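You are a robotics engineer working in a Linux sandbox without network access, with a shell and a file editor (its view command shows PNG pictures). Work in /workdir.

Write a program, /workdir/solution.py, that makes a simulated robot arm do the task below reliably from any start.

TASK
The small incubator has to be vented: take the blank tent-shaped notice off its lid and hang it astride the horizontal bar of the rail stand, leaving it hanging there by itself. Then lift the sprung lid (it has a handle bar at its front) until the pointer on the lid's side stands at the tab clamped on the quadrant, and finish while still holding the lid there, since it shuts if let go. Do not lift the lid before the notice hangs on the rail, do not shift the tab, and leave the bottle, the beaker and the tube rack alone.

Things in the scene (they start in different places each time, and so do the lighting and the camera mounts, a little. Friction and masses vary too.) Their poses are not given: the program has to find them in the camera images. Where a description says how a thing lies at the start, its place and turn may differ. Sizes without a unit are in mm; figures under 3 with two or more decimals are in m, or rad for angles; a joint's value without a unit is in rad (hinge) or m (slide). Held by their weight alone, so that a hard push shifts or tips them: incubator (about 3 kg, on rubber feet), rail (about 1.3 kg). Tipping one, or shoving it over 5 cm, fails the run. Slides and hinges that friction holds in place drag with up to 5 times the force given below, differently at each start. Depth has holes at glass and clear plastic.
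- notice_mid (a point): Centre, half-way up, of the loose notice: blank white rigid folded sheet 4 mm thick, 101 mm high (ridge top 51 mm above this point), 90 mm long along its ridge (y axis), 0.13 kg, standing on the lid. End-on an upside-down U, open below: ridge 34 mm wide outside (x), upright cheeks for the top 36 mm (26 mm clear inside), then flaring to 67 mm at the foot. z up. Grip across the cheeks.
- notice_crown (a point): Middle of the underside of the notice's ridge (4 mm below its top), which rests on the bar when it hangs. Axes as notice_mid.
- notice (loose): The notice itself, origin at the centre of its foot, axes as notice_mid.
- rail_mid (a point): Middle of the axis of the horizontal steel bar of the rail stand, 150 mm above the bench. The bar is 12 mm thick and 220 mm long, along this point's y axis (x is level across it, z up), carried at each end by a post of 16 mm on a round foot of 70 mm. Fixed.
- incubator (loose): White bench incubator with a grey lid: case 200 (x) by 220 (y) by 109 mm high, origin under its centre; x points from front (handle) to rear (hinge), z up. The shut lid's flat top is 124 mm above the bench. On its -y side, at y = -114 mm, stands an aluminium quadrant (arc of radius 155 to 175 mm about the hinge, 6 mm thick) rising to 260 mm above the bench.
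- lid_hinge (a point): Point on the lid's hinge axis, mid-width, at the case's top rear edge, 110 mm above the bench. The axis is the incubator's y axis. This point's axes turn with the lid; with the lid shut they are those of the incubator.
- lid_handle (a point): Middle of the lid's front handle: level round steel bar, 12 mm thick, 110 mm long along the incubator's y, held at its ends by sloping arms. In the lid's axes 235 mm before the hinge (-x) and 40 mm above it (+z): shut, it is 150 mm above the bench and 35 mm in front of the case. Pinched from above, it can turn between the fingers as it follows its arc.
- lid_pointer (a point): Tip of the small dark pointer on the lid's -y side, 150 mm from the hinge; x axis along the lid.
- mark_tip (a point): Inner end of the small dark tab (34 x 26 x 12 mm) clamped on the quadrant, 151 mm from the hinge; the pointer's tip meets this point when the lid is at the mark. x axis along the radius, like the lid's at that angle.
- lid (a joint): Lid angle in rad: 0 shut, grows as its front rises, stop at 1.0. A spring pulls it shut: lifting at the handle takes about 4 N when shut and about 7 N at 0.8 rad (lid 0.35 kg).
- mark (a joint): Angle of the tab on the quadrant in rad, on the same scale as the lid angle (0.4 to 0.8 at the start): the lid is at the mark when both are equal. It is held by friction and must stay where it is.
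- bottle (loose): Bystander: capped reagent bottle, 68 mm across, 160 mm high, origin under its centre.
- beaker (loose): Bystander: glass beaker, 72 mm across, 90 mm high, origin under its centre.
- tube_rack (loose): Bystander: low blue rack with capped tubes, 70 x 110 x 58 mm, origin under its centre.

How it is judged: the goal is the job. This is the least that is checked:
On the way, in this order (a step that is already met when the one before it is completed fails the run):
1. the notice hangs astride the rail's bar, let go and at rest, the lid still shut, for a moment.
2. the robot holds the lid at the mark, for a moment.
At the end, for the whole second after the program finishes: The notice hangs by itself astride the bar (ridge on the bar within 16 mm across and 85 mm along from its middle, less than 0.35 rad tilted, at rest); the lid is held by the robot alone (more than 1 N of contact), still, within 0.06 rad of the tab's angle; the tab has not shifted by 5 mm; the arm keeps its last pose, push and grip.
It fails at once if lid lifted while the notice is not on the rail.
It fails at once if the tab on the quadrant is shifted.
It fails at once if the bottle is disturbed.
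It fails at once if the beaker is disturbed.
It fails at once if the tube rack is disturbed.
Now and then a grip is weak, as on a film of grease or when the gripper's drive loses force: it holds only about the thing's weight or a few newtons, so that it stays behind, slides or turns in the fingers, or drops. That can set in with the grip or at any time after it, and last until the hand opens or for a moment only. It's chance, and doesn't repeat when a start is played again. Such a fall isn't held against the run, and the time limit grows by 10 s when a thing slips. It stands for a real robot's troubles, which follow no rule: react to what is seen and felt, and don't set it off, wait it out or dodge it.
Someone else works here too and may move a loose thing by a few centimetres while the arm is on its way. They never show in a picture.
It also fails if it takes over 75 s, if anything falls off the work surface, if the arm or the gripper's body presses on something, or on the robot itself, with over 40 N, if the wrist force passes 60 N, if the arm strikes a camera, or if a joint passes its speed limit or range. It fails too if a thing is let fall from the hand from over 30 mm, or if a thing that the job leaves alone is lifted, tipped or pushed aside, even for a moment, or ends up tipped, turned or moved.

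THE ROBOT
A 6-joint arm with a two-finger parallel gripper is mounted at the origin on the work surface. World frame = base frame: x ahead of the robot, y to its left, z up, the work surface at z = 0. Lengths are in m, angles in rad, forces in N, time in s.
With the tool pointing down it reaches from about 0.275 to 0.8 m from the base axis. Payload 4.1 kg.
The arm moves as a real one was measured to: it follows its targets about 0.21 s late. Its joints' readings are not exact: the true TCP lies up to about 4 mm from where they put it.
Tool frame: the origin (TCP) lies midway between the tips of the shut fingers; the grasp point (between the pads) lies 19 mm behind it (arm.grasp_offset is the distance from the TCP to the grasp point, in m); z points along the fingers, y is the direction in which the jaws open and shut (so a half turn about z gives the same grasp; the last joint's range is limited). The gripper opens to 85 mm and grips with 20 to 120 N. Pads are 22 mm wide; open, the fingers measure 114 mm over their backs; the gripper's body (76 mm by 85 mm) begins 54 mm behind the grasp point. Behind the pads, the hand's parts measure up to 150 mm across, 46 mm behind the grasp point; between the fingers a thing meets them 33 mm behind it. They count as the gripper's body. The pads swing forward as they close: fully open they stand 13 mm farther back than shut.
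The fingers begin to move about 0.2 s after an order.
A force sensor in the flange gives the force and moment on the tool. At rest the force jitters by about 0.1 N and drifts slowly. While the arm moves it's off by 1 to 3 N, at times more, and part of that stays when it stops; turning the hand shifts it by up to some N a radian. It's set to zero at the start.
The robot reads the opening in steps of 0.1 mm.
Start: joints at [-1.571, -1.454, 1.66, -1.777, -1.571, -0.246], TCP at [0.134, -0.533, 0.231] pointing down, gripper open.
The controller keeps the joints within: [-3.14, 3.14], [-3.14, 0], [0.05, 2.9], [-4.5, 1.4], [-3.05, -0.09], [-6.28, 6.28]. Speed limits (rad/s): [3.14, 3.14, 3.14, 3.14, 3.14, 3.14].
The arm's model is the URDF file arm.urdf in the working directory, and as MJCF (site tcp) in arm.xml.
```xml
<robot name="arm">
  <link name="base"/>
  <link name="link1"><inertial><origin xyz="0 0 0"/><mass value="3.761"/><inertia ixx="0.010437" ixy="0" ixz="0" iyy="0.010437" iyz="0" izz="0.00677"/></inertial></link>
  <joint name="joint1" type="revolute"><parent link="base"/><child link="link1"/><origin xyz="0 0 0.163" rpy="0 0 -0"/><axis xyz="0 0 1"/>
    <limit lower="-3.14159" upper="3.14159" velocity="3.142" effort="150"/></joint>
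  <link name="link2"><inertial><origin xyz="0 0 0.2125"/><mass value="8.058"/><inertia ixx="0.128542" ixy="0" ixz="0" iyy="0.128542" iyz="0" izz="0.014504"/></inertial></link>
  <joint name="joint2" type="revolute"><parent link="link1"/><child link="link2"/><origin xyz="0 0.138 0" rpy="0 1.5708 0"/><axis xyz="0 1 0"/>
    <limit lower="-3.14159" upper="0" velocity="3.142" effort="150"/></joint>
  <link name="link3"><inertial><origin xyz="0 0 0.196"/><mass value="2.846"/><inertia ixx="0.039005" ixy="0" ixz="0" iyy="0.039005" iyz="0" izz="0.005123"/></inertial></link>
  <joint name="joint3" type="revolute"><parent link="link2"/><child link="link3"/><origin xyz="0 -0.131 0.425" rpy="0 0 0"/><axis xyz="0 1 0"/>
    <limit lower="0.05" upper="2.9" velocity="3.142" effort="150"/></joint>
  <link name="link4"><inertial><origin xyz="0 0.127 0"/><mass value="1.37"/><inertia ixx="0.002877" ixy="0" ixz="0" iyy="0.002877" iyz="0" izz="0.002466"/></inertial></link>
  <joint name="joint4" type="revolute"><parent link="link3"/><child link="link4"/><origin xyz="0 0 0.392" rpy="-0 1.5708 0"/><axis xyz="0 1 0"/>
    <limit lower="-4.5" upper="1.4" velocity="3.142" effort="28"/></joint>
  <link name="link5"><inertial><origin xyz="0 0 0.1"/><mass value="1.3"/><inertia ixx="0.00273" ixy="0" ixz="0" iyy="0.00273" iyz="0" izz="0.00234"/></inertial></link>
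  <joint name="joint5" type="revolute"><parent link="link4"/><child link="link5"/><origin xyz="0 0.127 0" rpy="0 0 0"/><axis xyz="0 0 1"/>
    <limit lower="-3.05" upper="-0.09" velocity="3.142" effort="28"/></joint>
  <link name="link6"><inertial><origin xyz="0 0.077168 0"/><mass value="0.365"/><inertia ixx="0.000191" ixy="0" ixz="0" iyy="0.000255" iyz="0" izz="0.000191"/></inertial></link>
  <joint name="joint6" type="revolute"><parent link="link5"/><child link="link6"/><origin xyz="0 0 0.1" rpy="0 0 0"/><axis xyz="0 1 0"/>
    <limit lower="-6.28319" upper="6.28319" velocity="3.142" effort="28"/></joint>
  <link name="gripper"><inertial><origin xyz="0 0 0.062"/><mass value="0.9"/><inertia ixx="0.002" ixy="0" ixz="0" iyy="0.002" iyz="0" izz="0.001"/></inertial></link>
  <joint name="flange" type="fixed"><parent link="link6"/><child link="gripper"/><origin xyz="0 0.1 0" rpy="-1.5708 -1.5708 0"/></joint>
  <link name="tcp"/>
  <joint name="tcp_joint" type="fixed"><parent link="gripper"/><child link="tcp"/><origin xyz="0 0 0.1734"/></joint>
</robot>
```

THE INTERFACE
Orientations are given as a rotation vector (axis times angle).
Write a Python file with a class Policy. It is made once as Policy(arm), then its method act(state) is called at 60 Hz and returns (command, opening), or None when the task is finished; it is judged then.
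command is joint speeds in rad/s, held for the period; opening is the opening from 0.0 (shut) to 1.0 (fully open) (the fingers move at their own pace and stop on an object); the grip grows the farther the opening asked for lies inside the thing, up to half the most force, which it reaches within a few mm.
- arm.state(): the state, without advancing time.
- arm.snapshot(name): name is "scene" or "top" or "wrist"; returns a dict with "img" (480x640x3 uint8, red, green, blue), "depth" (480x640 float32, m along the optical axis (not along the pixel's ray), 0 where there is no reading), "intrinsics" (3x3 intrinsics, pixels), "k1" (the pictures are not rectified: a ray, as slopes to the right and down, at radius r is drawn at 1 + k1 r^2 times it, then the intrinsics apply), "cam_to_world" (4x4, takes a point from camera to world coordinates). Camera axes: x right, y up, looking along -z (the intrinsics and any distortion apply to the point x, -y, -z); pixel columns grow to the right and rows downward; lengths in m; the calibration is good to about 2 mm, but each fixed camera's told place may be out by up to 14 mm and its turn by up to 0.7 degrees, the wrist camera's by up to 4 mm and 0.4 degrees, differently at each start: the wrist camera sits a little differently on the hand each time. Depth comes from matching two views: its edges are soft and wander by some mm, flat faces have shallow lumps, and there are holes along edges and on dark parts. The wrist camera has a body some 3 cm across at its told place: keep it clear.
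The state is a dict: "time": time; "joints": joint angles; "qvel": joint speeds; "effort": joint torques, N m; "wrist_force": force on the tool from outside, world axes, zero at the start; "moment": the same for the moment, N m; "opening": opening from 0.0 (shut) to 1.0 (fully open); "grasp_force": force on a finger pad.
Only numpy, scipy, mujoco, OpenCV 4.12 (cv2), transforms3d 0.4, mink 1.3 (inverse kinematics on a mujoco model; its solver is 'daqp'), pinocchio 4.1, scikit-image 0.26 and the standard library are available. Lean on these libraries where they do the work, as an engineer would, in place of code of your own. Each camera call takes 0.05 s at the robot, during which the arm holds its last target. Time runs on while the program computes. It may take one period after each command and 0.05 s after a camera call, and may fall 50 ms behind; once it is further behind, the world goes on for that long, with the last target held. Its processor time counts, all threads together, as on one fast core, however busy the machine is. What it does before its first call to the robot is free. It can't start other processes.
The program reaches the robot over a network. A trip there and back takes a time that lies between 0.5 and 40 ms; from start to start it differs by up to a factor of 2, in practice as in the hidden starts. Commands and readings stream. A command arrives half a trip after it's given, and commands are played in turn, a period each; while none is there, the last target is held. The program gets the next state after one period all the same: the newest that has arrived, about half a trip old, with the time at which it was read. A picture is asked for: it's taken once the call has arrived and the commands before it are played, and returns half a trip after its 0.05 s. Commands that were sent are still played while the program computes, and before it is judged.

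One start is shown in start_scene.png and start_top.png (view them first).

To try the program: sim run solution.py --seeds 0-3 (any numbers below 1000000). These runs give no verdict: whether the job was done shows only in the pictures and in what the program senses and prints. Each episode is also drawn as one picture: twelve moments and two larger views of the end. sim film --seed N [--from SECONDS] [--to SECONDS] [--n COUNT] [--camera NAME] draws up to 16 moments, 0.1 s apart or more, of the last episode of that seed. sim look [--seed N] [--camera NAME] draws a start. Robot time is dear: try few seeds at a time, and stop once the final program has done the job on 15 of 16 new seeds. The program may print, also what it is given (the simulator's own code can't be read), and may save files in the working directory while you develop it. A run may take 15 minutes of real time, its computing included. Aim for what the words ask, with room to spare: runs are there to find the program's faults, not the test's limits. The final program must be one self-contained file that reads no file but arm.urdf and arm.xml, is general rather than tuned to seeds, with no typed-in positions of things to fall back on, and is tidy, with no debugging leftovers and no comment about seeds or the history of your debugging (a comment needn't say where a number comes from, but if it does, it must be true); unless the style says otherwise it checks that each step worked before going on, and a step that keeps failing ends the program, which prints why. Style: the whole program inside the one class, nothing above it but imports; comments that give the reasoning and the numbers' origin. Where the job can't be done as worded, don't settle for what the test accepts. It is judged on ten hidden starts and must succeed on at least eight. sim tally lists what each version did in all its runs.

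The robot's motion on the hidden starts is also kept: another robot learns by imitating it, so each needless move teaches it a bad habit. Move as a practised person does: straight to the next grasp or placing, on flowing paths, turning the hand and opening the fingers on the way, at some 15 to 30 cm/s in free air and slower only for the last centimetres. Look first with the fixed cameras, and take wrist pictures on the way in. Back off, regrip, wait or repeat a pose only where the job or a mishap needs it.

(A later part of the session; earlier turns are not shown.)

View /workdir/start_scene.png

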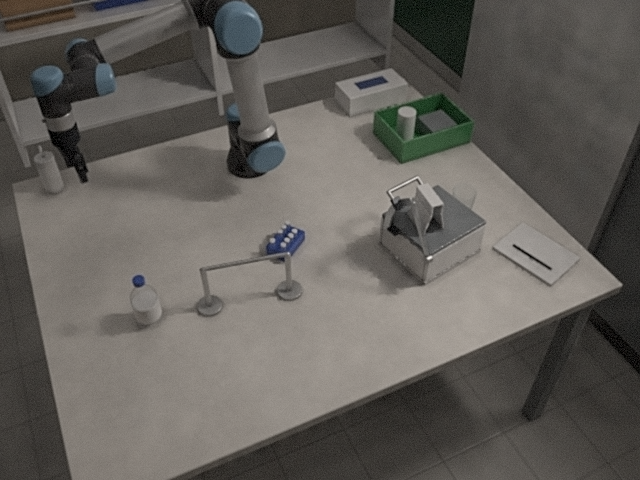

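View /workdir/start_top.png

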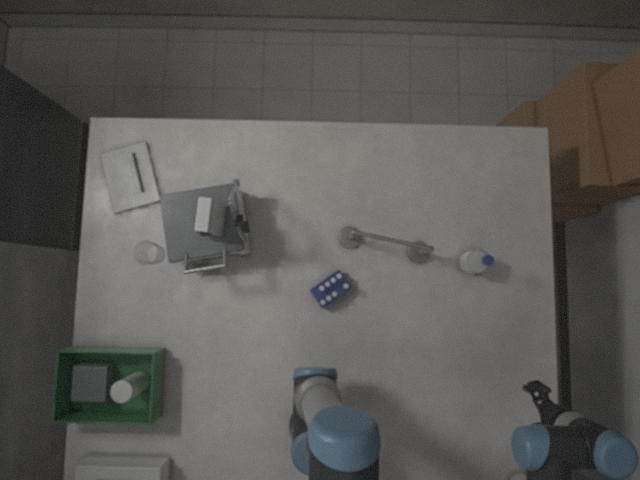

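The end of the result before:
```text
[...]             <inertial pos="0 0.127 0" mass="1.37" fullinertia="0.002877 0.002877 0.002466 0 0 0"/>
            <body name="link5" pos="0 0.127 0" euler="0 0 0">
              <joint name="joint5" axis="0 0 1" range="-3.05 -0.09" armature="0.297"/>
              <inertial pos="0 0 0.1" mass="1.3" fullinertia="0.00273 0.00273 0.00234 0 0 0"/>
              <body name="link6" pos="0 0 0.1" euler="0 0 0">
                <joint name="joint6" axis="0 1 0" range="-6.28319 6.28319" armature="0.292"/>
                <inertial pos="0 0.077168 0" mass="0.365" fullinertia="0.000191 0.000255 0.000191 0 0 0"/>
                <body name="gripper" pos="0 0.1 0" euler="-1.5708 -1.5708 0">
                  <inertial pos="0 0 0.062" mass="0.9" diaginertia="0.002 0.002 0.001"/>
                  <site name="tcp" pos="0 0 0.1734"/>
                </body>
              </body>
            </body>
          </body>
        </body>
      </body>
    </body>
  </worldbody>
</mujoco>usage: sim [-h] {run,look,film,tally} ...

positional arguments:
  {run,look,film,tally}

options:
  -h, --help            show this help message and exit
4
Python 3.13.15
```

```bash
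cd /workdir; for c in run look film tally; do sim $c --help; done; ls pics; sim tally
```

```text
usage: sim run [-h] [--seeds SEEDS] [--film] program

positional arguments:
  program

options:
  -h, --help     show this help message and exit
  --seeds SEEDS
  --film
usage: sim look [-h] [--seed SEED] [--camera CAMERA]

options:
  -h, --help       show this help message and exit
  --seed SEED
  --camera CAMERA
usage: sim film [-h] [--seed SEED] [--from START] [--to STOP] [--n N]
                [--camera CAMERA]

options:
  -h, --help       show this help message and exit
  --seed SEED
  --from START
  --to STOP
  --n N
  --camera CAMERA
usage: sim tally [-h] [program]

positional arguments:
  program

options:
  -h, --help  show this help message and exit
no runs yet
```

```bash
cd /workdir; mkdir -p data; cat > cap.py <<'E'
import numpy as np, pickle, time, os
class Policy:
    def __init__(s, arm):
        s.arm=arm
        print([a for a in dir(arm) if not a.startswith('_')], arm.grasp_offset)
    def act(s, st):
        d={n:[s.arm.snapshot(n) for i in range(2)] for n in ('scene','top','wrist')}
        d['state']=st
        n=len(os.listdir('data'))
        pickle.dump(d,open('data/c%d.pkl'%n,'wb'))
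        print(n,st)
        for k in ('scene','top','wrist'): print(k,d[k][0]['intrinsics'],d[k][0]['k1'],d[k][0]['cam_to_world'])
        return None
E
time sim run cap.py --seeds 0; ls data pics
```

```text
seed 0: ran (1.61 s)
  peaks (forces smoothed over 0.04 s; joint_speed as a share of its limit): {'wrist_N': 0.02, 'joint_speed': 0.0}
  printed:
    ['Unreachable', 'grasp_offset', 'snapshot', 'state'] 0.0187
    0 {'time': 0.0, 'joints': array([-1.5711  , -1.4535  ,  1.660008, -1.777296, -1.5708  , -0.246108]), 'qvel': array([ 7.02450665e-04, -5.08003863e-04, -2.27736374e-03,  8.73290487e-05,
           -2.26690196e-03, -1.46970364e-05]), 'effort': array([ 7.43072188e-03, -2.79528425e+01, -2.27057664e+01, -2.53137626e+00,
            1.77441126e-03,  3.47729403e-03]), 'wrist_force': array([0., 0., 0.]), 'moment': array([-2.96223688e-05, -4.16796192e-04,  2.52124351e-04]), 'grasp_force': 0.0, 'opening': 0.9998360655737705}
    scene [[645.65840173   0.         312.55436839]
     [  0.         645.65840173 233.52617019]
     [  0.           0.           1.        ]] -0.049416327143618294 [[ 0.40520617 -0.65626071  0.63649811  1.61510002]
     [ 0.91419793  0.28547042 -0.2876609  -0.50095433]
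     [ 0.00707916  0.69844723  0.71562655  1.38795373]
     [ 0.          0.          0.          1.        ]]
    top [[412.88591012   0.         321.15462793]
     [  0.         412.88591012 239.49530506]
     [  0.           0.           1.        ]] -0.01996626759704208 [[-0.01303683  0.99681109 -0.07872543  0.45012075]
     [-0.99991395 -0.01288151  0.00248041 -0.02447707]
     [ 0.0014584   0.078751    0.99689325  1.28672099]
     [ 0.          0.          0.          1.        ]]
    wrist [[389.6629858    0.         315.83250092]
     [  0.         389.6629858  236.4716334 ]
     [  0.           0.           1.        ]] -0.06051099143866149 [[-9.69696110e-01  2.35506384e-01  6.50092144e-02  1.53284925e-01]
     [-2.44313564e-01 -9.35366772e-01 -2.55734010e-01 -5.97238873e-01]
     [ 5.80467078e-04 -2.63866908e-01  9.64558924e-01  3.73819481e-01]
     [ 0.00000000e+00  0.00000000e+00  0.00000000e+00  1.00000000e+00]]
1 run
data:
c0.pkl

pics:

real	0m4.596s
user	0m0.026s
sys	0m0.004s
```

```bash
cd /workdir; sed -i '/print/d' cap.py; for s in 1 2 3 4 5 6 7 8 9 10 11; do sim run cap.py --seeds $s >/dev/null; done; ls data pics; python -c "import matplotlib; print(1)"; cat > v.py <<'E'
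import pickle,numpy as np,cv2
for cam in ('top','scene'):
    ims=[pickle.load(open(f'data/c{i}.pkl','rb'))[cam][0]['img'][...,::-1] for i in range(12)]
    cv2.imwrite(f'm_{cam}.png',np.vstack([np.hstack(ims[i*3:i*3+3]) for i in range(4)]))
E
python v.py
```

View /workdir/m_top.png

View /workdir/m_scene.png

```text
data:
c0.pkl
c1.pkl
c10.pkl
c11.pkl
c2.pkl
c3.pkl
c4.pkl
c5.pkl
c6.pkl
c7.pkl
c8.pkl
c9.pkl

pics:
Traceback (most recent call last):
  File "<string>", line 1, in <module>
    import matplotlib; print(1)
    ^^^^^^^^^^^^^^^^^
ModuleNotFoundError: No module named 'matplotlib'
```

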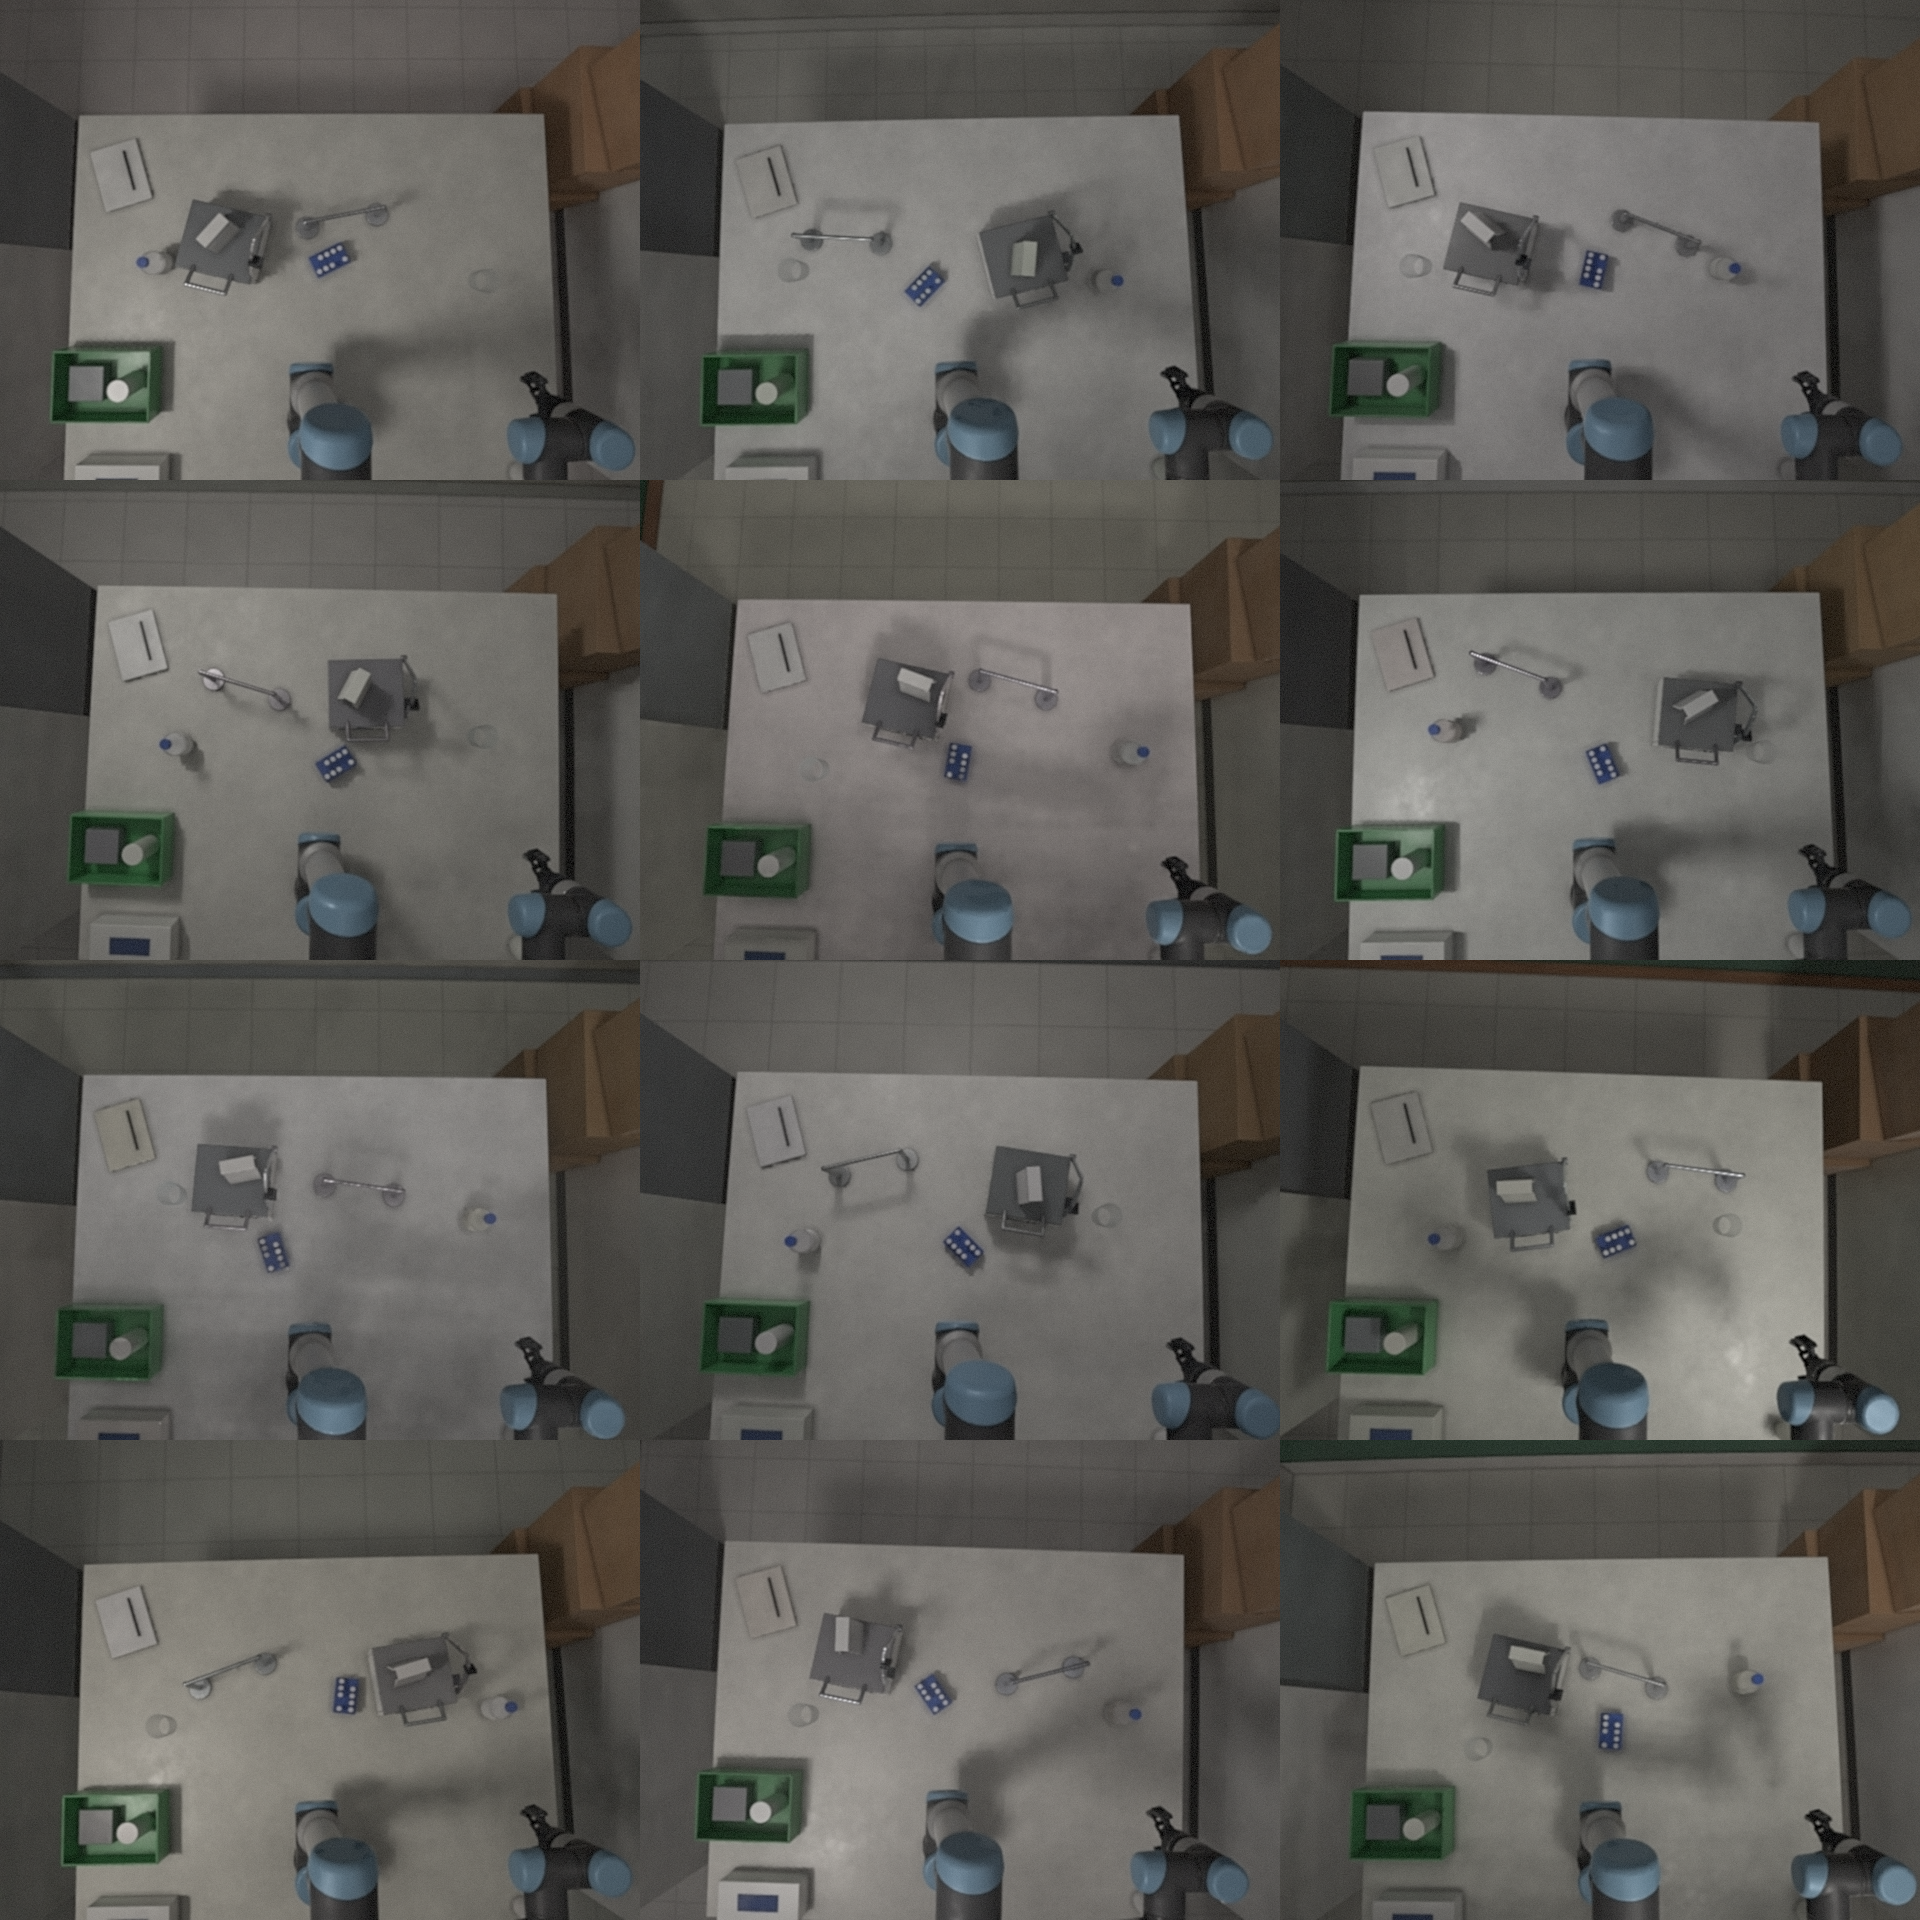

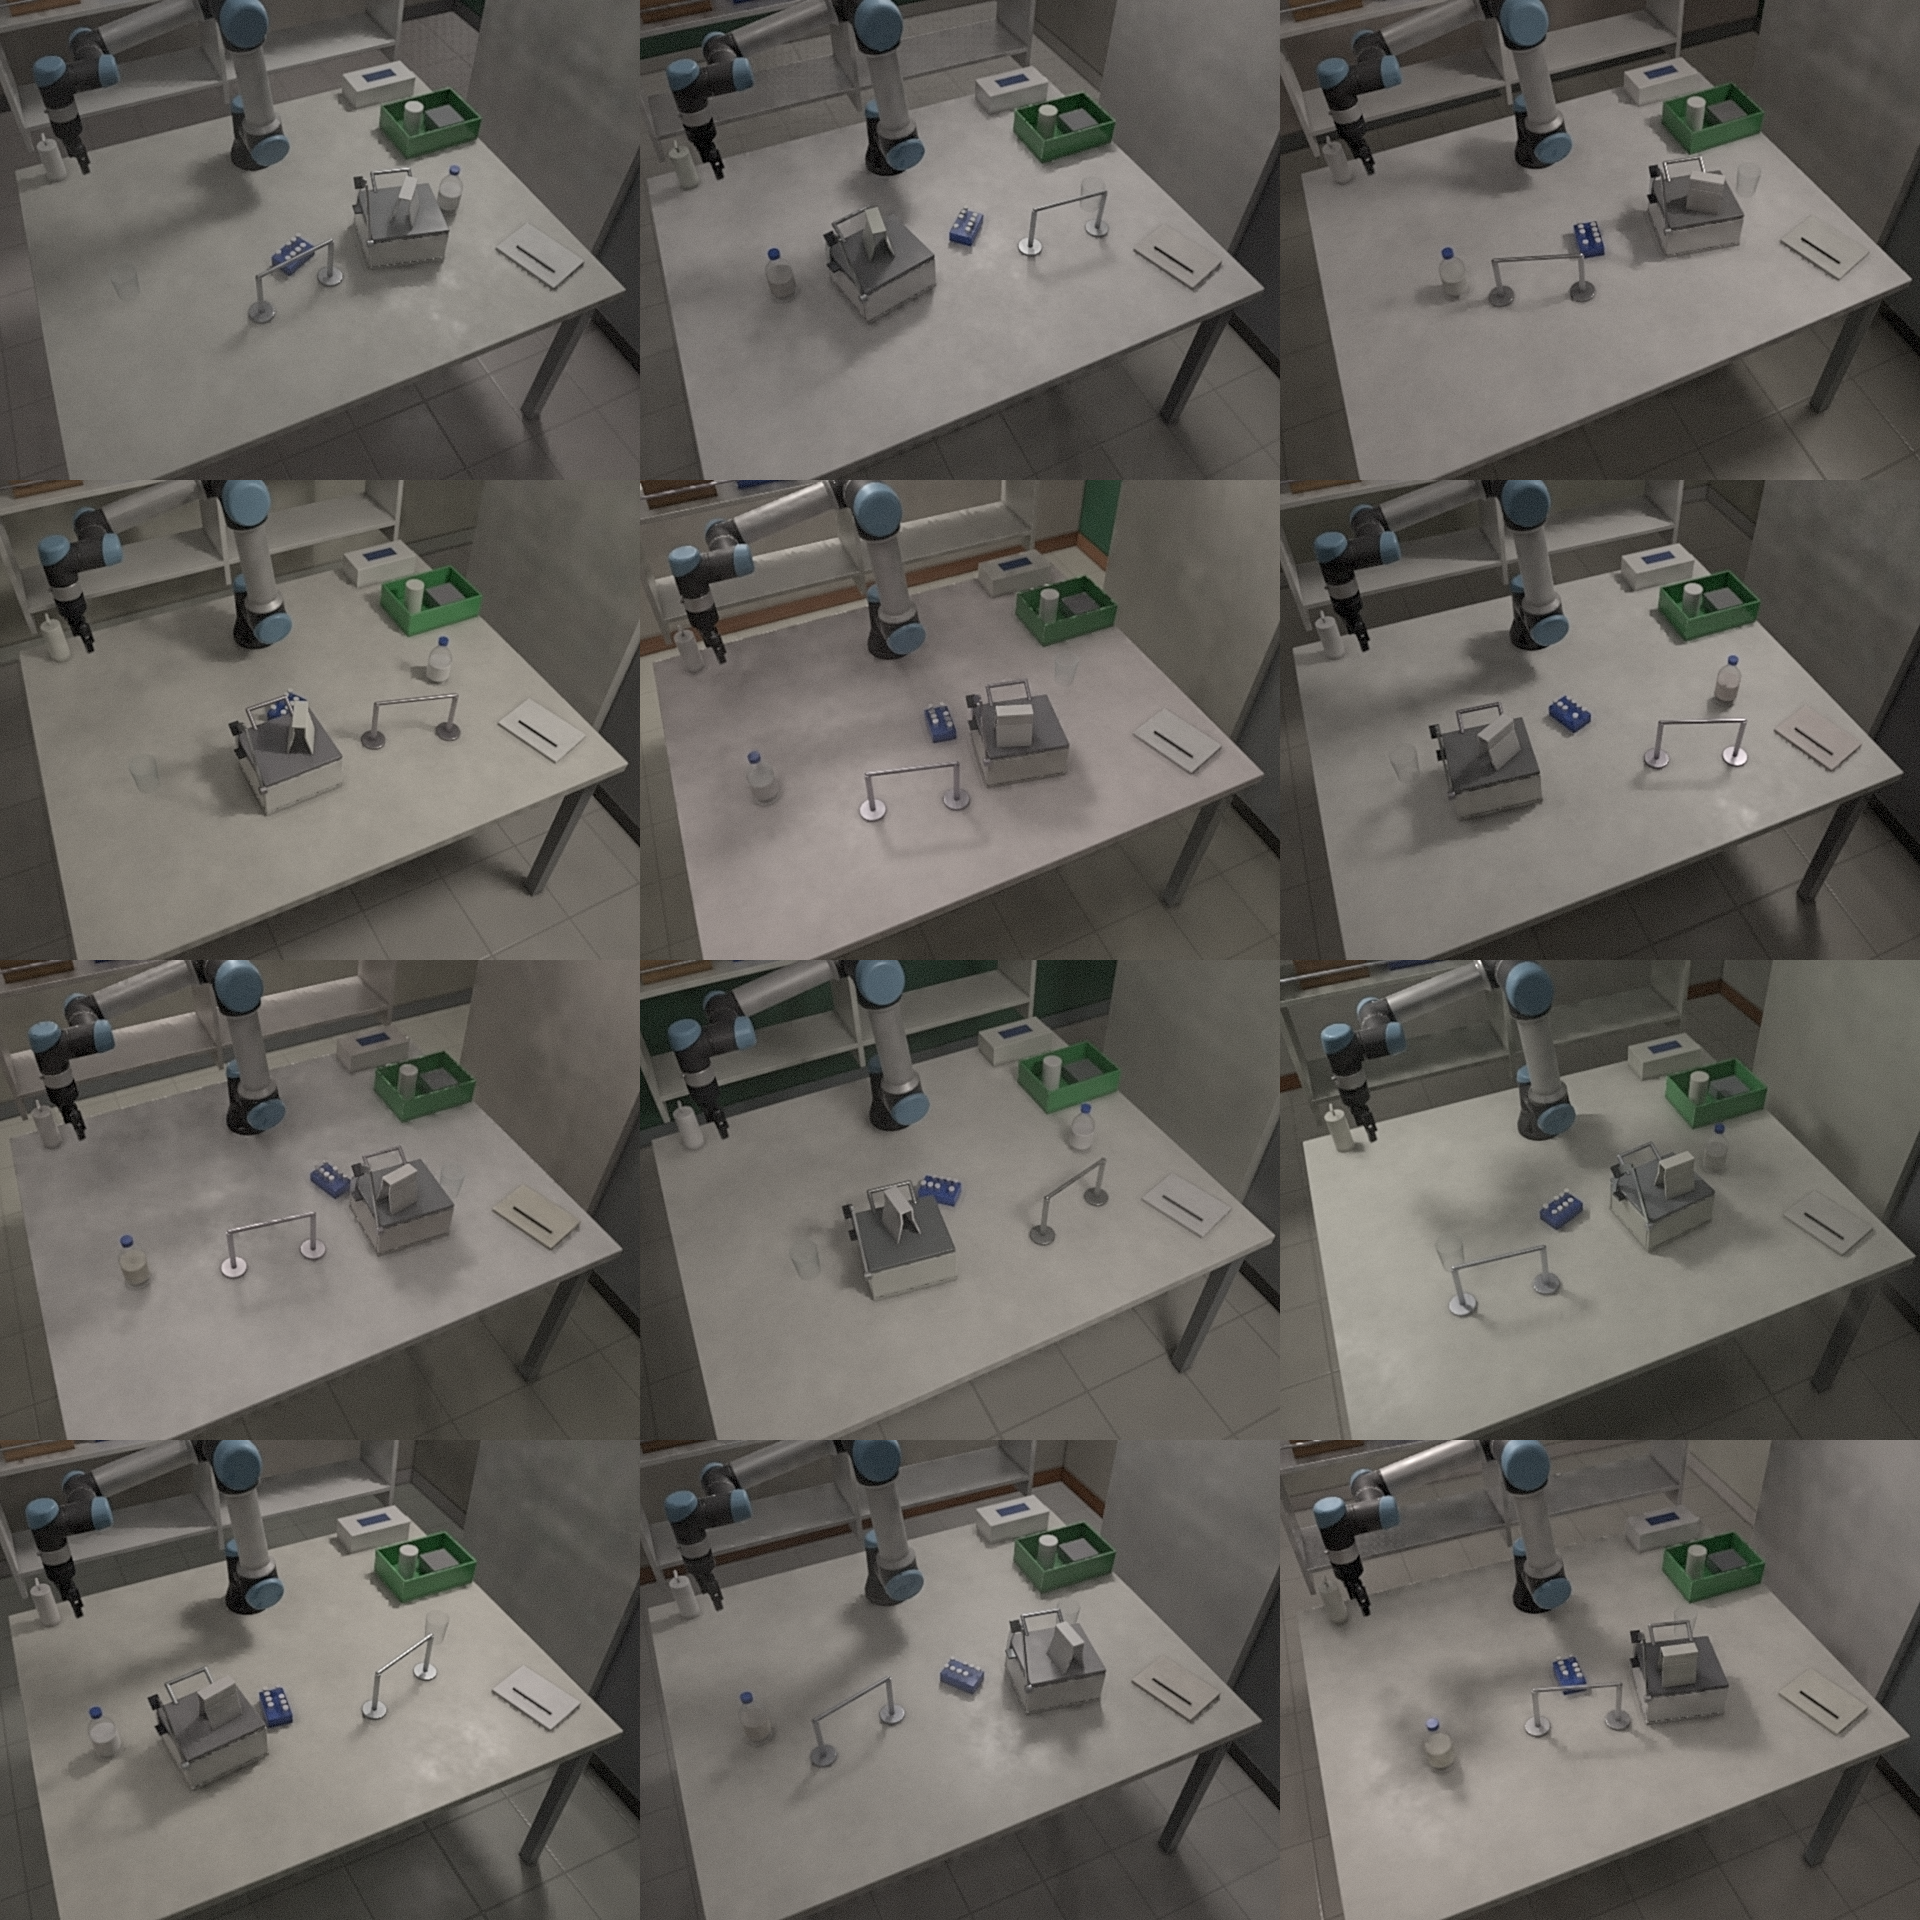

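```bash
cd /workdir; cat > u.py <<'E'
import pickle,numpy as np,cv2
def cloud(s):
    K=s['intrinsics'];v,u=np.mgrid[:480,:640]
    x=(u-K[0,2])/K[0,0];y=(v-K[1,2])/K[1,1];xd,yd=x.copy(),y.copy()
    for i in range(6):
        f=1+s['k1']*(x*x+y*y);x=xd/f;y=yd/f
    d=s['depth'];P=np.stack([x*d,-y*d,-d],-1)
    T=s['cam_to_world'];W=P@T[:3,:3].T+T[:3,3]
    return W,d>0
def zcol(W,ok,lo=-.02,hi=.28):
    c=cv2.applyColorMap(np.clip((W[...,2]-lo)/(hi-lo)*255,0,255).astype(np.uint8),cv2.COLORMAP_TURBO);c[~ok]=0;return c
E
cat > v.py <<'E'
from u import *
rows=[]
for i in (0,1):
  d=pickle.load(open(f'data/c{i}.pkl','rb'))
  for cam,(x0,y0) in (('top',(130,170)),('scene',(170,150))):
    s=d[cam][0];W,ok=cloud(s)
    f=lambda a:cv2.resize(a[y0:y0+(160 if cam=='top' else 180),x0:x0+330],None,fx=3,fy=3,interpolation=cv2.INTER_NEAREST)
    rows.append(np.hstack([f(cv2.convertScaleAbs(s['img'][...,::-1],alpha=1.5)),f(zcol(W,ok))]))
    m=ok&(abs(W[...,2])<.03)&(W[...,0]>.1)&(W[...,0]<.85)&(abs(W[...,1])<.55)
    P=W[m];A=np.c_[P[:,:2],np.ones(len(P))];c=np.linalg.lstsq(A,P[:,2],rcond=None)[0];print(cam,c,np.std(A@c-P[:,2]), np.std((d[cam][0]['depth']-d[cam][1]['depth'])[m&(d[cam][1]['depth']>0)]))
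cv2.imwrite('t.png',np.vstack(rows))
E
python v.py
```

View /workdir/t.png

```text
top [-0.00220369  0.00262146  0.00720238] 0.0035002497239902714 0.0038550613
scene [-0.00810768  0.00823994  0.02396538] 0.003966228231742563 0.0067169457
top [-0.00351642  0.01108331  0.0003669 ] 0.003816433108308877 0.004035188
scene [-0.0007009   0.00685309 -0.00810005] 0.006462470213402982 0.00715807
```

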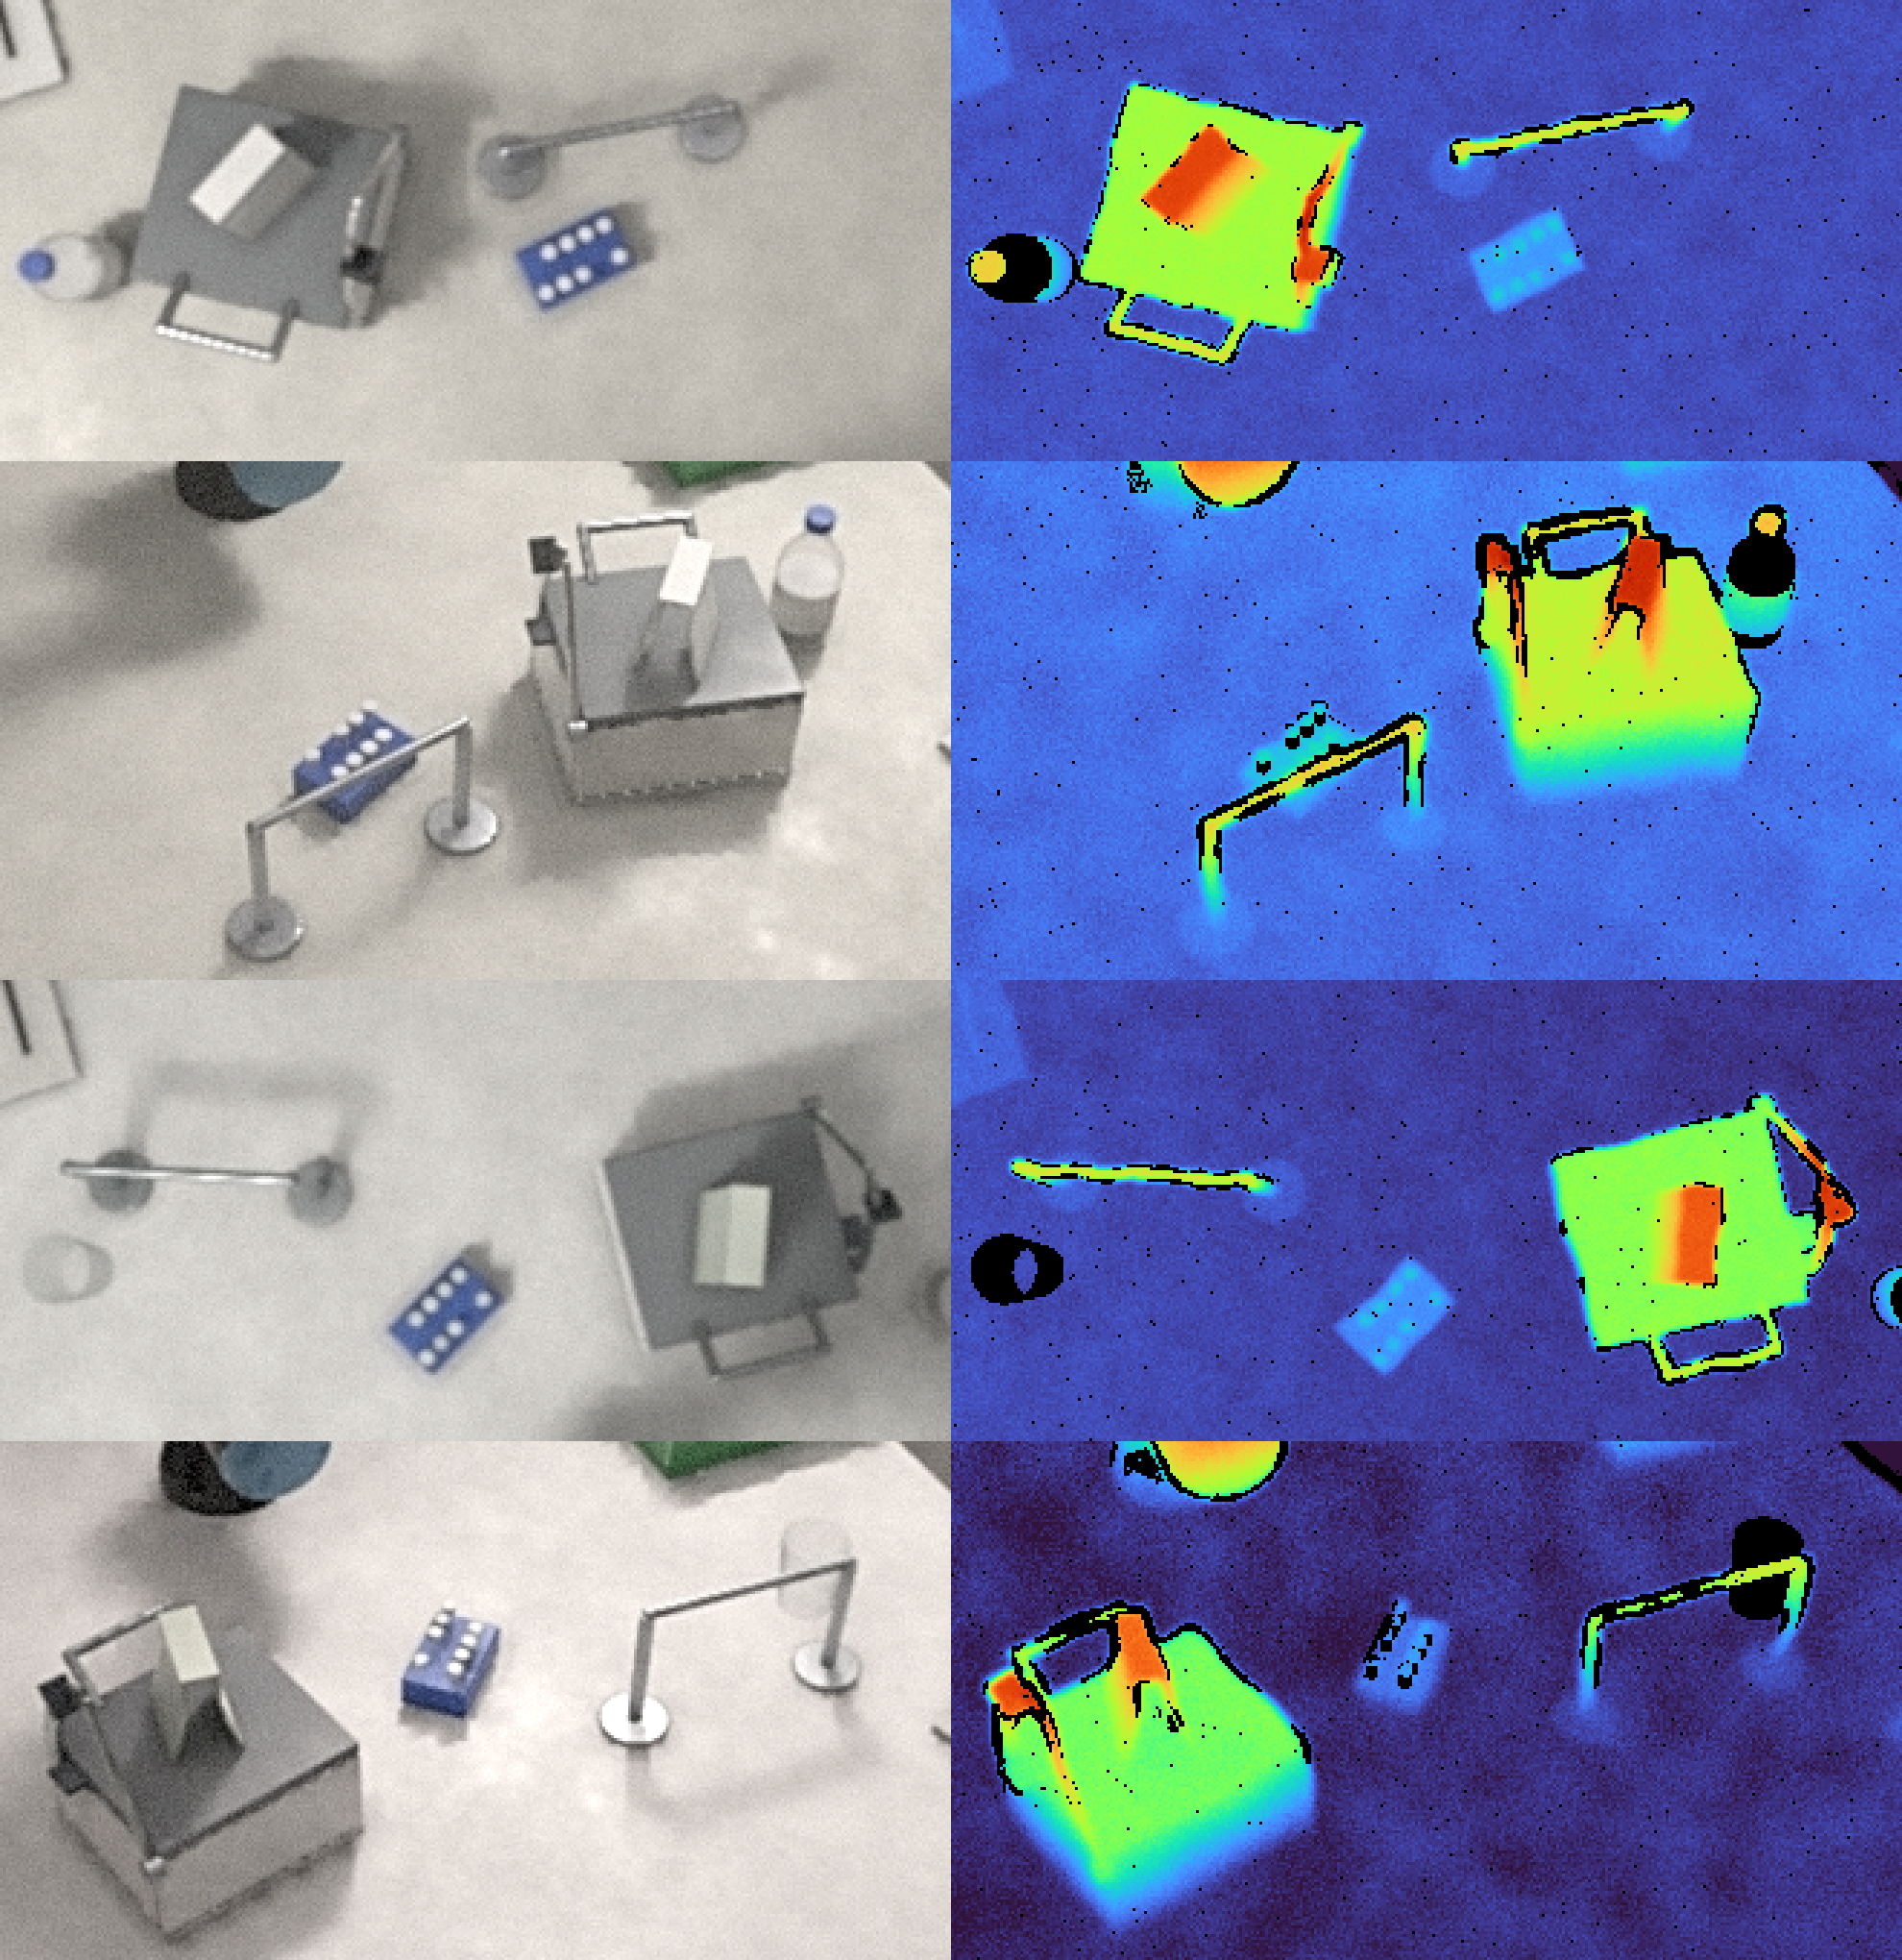

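```bash
cd /workdir; cat > v.py <<'E'
from u import *
import mujoco
m=mujoco.MjModel.from_xml_path('arm.xml');D=mujoco.MjData(m)
np.set_printoptions(precision=4,suppress=True)
def comps(mask):
    n,l,st,_=cv2.connectedComponentsWithStats(mask.astype(np.uint8))
    return [l==i for i in 1+np.argsort(-st[1:,4]) if st[i,4]>40]
def rect(p):
    c,(a,b),t=cv2.minAreaRect(p[:,:2].astype(np.float32)*1000);t=np.radians(t)
    if a<b:a,b,t=b,a,t+np.pi/2
    return np.array(c)/1000,round(a),round(b),round(t%np.pi,3)
for i in range(12):
    d=pickle.load(open(f'data/c{i}.pkl','rb'))
    D.qpos[:]=d['state']['joints'];mujoco.mj_kinematics(m,D);T=np.eye(4);T[:3,:3]=D.site_xmat[0].reshape(3,3);T[:3,3]=D.site_xpos[0]
    if i<2:print(T,np.linalg.inv(T)@d['wrist'][0]['cam_to_world'])
    W,ok=cloud(d['top'][0])
    ws=ok&(W[...,0]>.2)&(np.hypot(W[...,0],W[...,1])<.85)&(abs(W[...,1])<.6)
    P=W[ws&(abs(W[...,2])<.04)]
    for t in (.04,.01,.006):
        A=np.c_[P[:,:2],np.ones(len(P))];c=np.linalg.lstsq(A,P[:,2],rcond=None)[0];P=P[abs(A@c-P[:,2])<t]
    W[...,2]-=W[...,:2]@c[:2]+c[2];z=W[...,2]
    lid=comps(cv2.morphologyEx((ws&(abs(z-.124)<.012)).astype(np.uint8),cv2.MORPH_OPEN,np.ones((3,3))))[0]
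    print(i,'lid',rect(W[lid]),np.median(z[lid]).round(4))
    for k in comps(cv2.morphologyEx((ws&(abs(z-.225)<.01)).astype(np.uint8),cv2.MORPH_OPEN,np.ones((3,3)))): print('   ridge',rect(W[k]),np.median(z[k]).round(4),k.sum())
    for k in comps(ws&(abs(z-.15)<.016)): print('   bar',rect(W[k]),np.median(z[k]).round(4),k.sum())
cv2.imwrite('t.png',np.hstack([d['wrist'][0]['img'][...,::-1],zcol(*cloud(d['wrist'][0]),hi=.35)]))
E
python v.py
```

View /workdir/t.png

```text
[[ 0.2433 -0.9699 -0.      0.1338]
 [-0.9699 -0.2433  0.     -0.5334]
 [-0.      0.     -1.      0.2313]
 [ 0.      0.      0.      1.    ]] [[ 0.001   0.9646  0.2639  0.0666]
 [ 1.     -0.0008 -0.0008 -0.0033]
 [-0.0006  0.2639 -0.9646 -0.1425]
 [ 0.      0.      0.      1.    ]]
0 lid (array([0.5402, 0.2593]), 218, 197, np.float64(1.326)) 0.1242
   ridge (array([0.5626, 0.2529]), 85, 34, np.float64(2.414)) 0.2245 397
   ridge (array([0.209 , 0.0066]), 53, 15, np.float64(1.631)) 0.2219 132
   ridge (array([0.479 , 0.1451]), 27, 21, np.float64(2.794)) 0.224 84
   bar (array([0.5612, 0.2622]), 108, 81, np.float64(2.418)) 0.149 264
   bar (array([ 0.6088, -0.0947]), 228, 12, np.float64(1.736)) 0.1484 202
   bar (array([0.4201, 0.2894]), 118, 33, np.float64(1.258)) 0.1454 145
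   bar (array([0.4838, 0.4652]), 38, 28, np.float64(1.537)) 0.1595 106
[[ 0.2433 -0.9699 -0.      0.1338]
 [-0.9699 -0.2433 -0.     -0.5335]
 [ 0.      0.     -1.      0.2313]
 [ 0.      0.      0.      1.    ]] [[ 0.001   0.9646  0.2639  0.0666]
 [ 1.     -0.0008 -0.0008 -0.0033]
 [-0.0006  0.2639 -0.9646 -0.1425]
 [ 0.      0.      0.      1.    ]]
1 lid (array([ 0.4806, -0.1903]), 240, 201, np.float64(1.828)) 0.1239
   ridge (array([ 0.4679, -0.182 ]), 84, 33, np.float64(3.017)) 0.2241 374
   bar (array([0.5418, 0.358 ]), 236, 12, np.float64(1.501)) 0.1478 201
   bar (array([ 0.4704, -0.1677]), 103, 48, np.float64(0.048)) 0.1485 184
   bar (array([ 0.3574, -0.2086]), 122, 36, np.float64(1.693)) 0.1462 130
   bar (array([ 0.4029, -0.4352]), 34, 29, np.float64(1.339)) 0.1572 94
2 lid (array([0.5281, 0.2998]), 221, 199, np.float64(1.372)) 0.1244
   ridge (array([0.5674, 0.3039]), 86, 33, np.float64(0.941)) 0.2244 378
   ridge (array([0.2112, 0.001 ]), 55, 18, np.float64(1.639)) 0.2216 125
   bar (array([0.5756, 0.3175]), 123, 66, np.float64(0.881)) 0.1478 218
   bar (array([ 0.5803, -0.1979]), 229, 13, np.float64(1.223)) 0.147 200
   bar (array([0.4109, 0.3265]), 117, 41, np.float64(1.283)) 0.1446 136
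   bar (array([ 0.4683, -0.401 ]), 34, 28, np.float64(1.597)) 0.1574 105
3 lid (array([ 0.5975, -0.1422]), 232, 202, np.float64(1.65)) 0.1236
   ridge (array([ 0.6063, -0.1018]), 87, 32, np.float64(2.678)) 0.2246 371
   ridge (array([ 0.2045, -0.0161]), 29, 8, np.float64(1.559)) 0.2211 43
   bar (array([0.6152, 0.2324]), 237, 13, np.float64(1.294)) 0.1473 181
   bar (array([ 0.4759, -0.1416]), 114, 31, np.float64(1.62)) 0.1462 131
   bar (array([ 0.6224, -0.0893]), 109, 30, np.float64(2.76)) 0.1474 108
   bar (array([ 0.5957, -0.127 ]), 98, 26, np.float64(2.514)) 0.1507 106
   bar (array([0.4367, 0.4324]), 35, 28, np.float64(1.592)) 0.158 104
4 lid (array([0.5942, 0.158 ]), 221, 203, np.float64(1.346)) 0.124
   ridge (array([0.6353, 0.1207]), 85, 31, np.float64(1.202)) 0.224 327
   bar (array([ 0.6464, -0.1696]), 228, 15, np.float64(1.275)) 0.1465 193
   bar (array([0.6141, 0.1294]), 100, 24, np.float64(1.293)) 0.148 144
   bar (array([0.4786, 0.1851]), 114, 36, np.float64(1.29)) 0.1473 137
   bar (array([ 0.4443, -0.5155]), 41, 28, np.float64(1.591)) 0.1566 114
5 lid (array([ 0.5368, -0.3072]), 232, 202, np.float64(1.471)) 0.1242
   ridge (array([ 0.5561, -0.2843]), 84, 32, np.float64(2.066)) 0.2241 344
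   bar (array([0.6807, 0.236 ]), 235, 12, np.float64(1.198)) 0.1472 213
   bar (array([ 0.577 , -0.2927]), 130, 46, np.float64(1.836)) 0.147 145
   bar (array([ 0.4161, -0.2911]), 119, 45, np.float64(1.388)) 0.1462 131
   bar (array([0.5067, 0.4419]), 39, 29, np.float64(1.48)) 0.1594 111
   bar (array([ 0.5401, -0.3046]), 106, 28, np.float64(1.948)) 0.1452 92
6 lid (array([0.5899, 0.226 ]), 215, 199, np.float64(1.51)) 0.1242
   ridge (array([0.6194, 0.1923]), 87, 33, np.float64(1.79)) 0.2245 366
   ridge (array([0.5439, 0.1077]), 17, 16, np.float64(1.592)) 0.2195 41
   bar (array([ 0.579 , -0.1491]), 233, 14, np.float64(1.448)) 0.1486 208
   bar (array([0.5987, 0.1923]), 101, 41, np.float64(1.994)) 0.1482 183
   bar (array([0.4686, 0.2345]), 118, 39, np.float64(1.457)) 0.1462 135
   bar (array([ 0.492 , -0.5014]), 38, 28, np.float64(1.599)) 0.1573 101
7 lid (array([ 0.5809, -0.1986]), 229, 207, np.float64(1.474)) 0.1243
   ridge (array([ 0.5713, -0.1939]), 85, 35, np.float64(0.109)) 0.2251 387
   bar (array([0.6365, 0.2782]), 231, 15, np.float64(1.843)) 0.1485 199
   bar (array([ 0.5678, -0.1781]), 100, 48, np.float64(0.417)) 0.1494 159
   bar (array([ 0.463 , -0.1803]), 119, 40, np.float64(1.502)) 0.1457 148
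   bar (array([0.3996, 0.4647]), 33, 28, np.float64(1.612)) 0.1574 96
8 lid (array([0.5337, 0.1642]), 229, 203, np.float64(1.708)) 0.124
   ridge (array([0.5562, 0.1927]), 82, 30, np.float64(1.638)) 0.2258 353
   ridge (array([ 0.2046, -0.012 ]), 36, 8, np.float64(1.561)) 0.2189 56
   bar (array([ 0.6238, -0.3284]), 231, 16, np.float64(1.481)) 0.1493 197
   bar (array([0.5382, 0.2021]), 111, 41, np.float64(1.476)) 0.1495 174
   bar (array([0.4135, 0.1506]), 114, 41, np.float64(1.716)) 0.1457 135
   bar (array([0.4156, 0.4208]), 34, 32, np.float64(0.949)) 0.1583 106
9 lid (array([ 0.5541, -0.2924]), 239, 206, np.float64(1.764)) 0.1237
   ridge (array([ 0.564 , -0.2605]), 86, 34, np.float64(1.804)) 0.2248 367
   ridge (array([0.2115, 0.0072]), 47, 13, np.float64(1.624)) 0.2208 104
   bar (array([0.5847, 0.2623]), 229, 13, np.float64(1.893)) 0.1469 189
   bar (array([ 0.4372, -0.3037]), 119, 39, np.float64(1.67)) 0.146 141
   bar (array([ 0.5419, -0.275 ]), 101, 20, np.float64(1.778)) 0.148 118
   bar (array([ 0.4552, -0.5462]), 36, 28, np.float64(1.617)) 0.1571 90
   bar (array([ 0.5916, -0.2614]), 101, 31, np.float64(2.109)) 0.1464 80
10 lid (array([0.582 , 0.2886]), 223, 204, np.float64(1.424)) 0.124
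   ridge (array([0.6242, 0.2905]), 90, 35, np.float64(3.127)) 0.2251 400
   bar (array([0.6267, 0.2681]), 99, 20, np.float64(3.136)) 0.1498 201
   bar (array([ 0.5366, -0.2792]), 228, 10, np.float64(1.838)) 0.148 166
   bar (array([0.4649, 0.3118]), 119, 42, np.float64(1.438)) 0.1445 139
   bar (array([ 0.424 , -0.5292]), 43, 29, np.float64(1.561)) 0.1587 116
   bar (array([0.5295, 0.1865]), 75, 36, np.float64(0.165)) 0.1485 62
11 lid (array([0.5391, 0.2283]), 219, 203, np.float64(1.345)) 0.1243
   ridge (array([0.5857, 0.1951]), 89, 35, np.float64(1.365)) 0.2254 365
   bar (array([ 0.5419, -0.0743]), 229, 11, np.float64(1.284)) 0.1472 181
   bar (array([0.5887, 0.2082]), 120, 68, np.float64(1.369)) 0.1488 175
   bar (array([0.424 , 0.2569]), 122, 42, np.float64(1.218)) 0.1473 139
   bar (array([ 0.522 , -0.4454]), 36, 30, np.float64(1.527)) 0.1589 94
```

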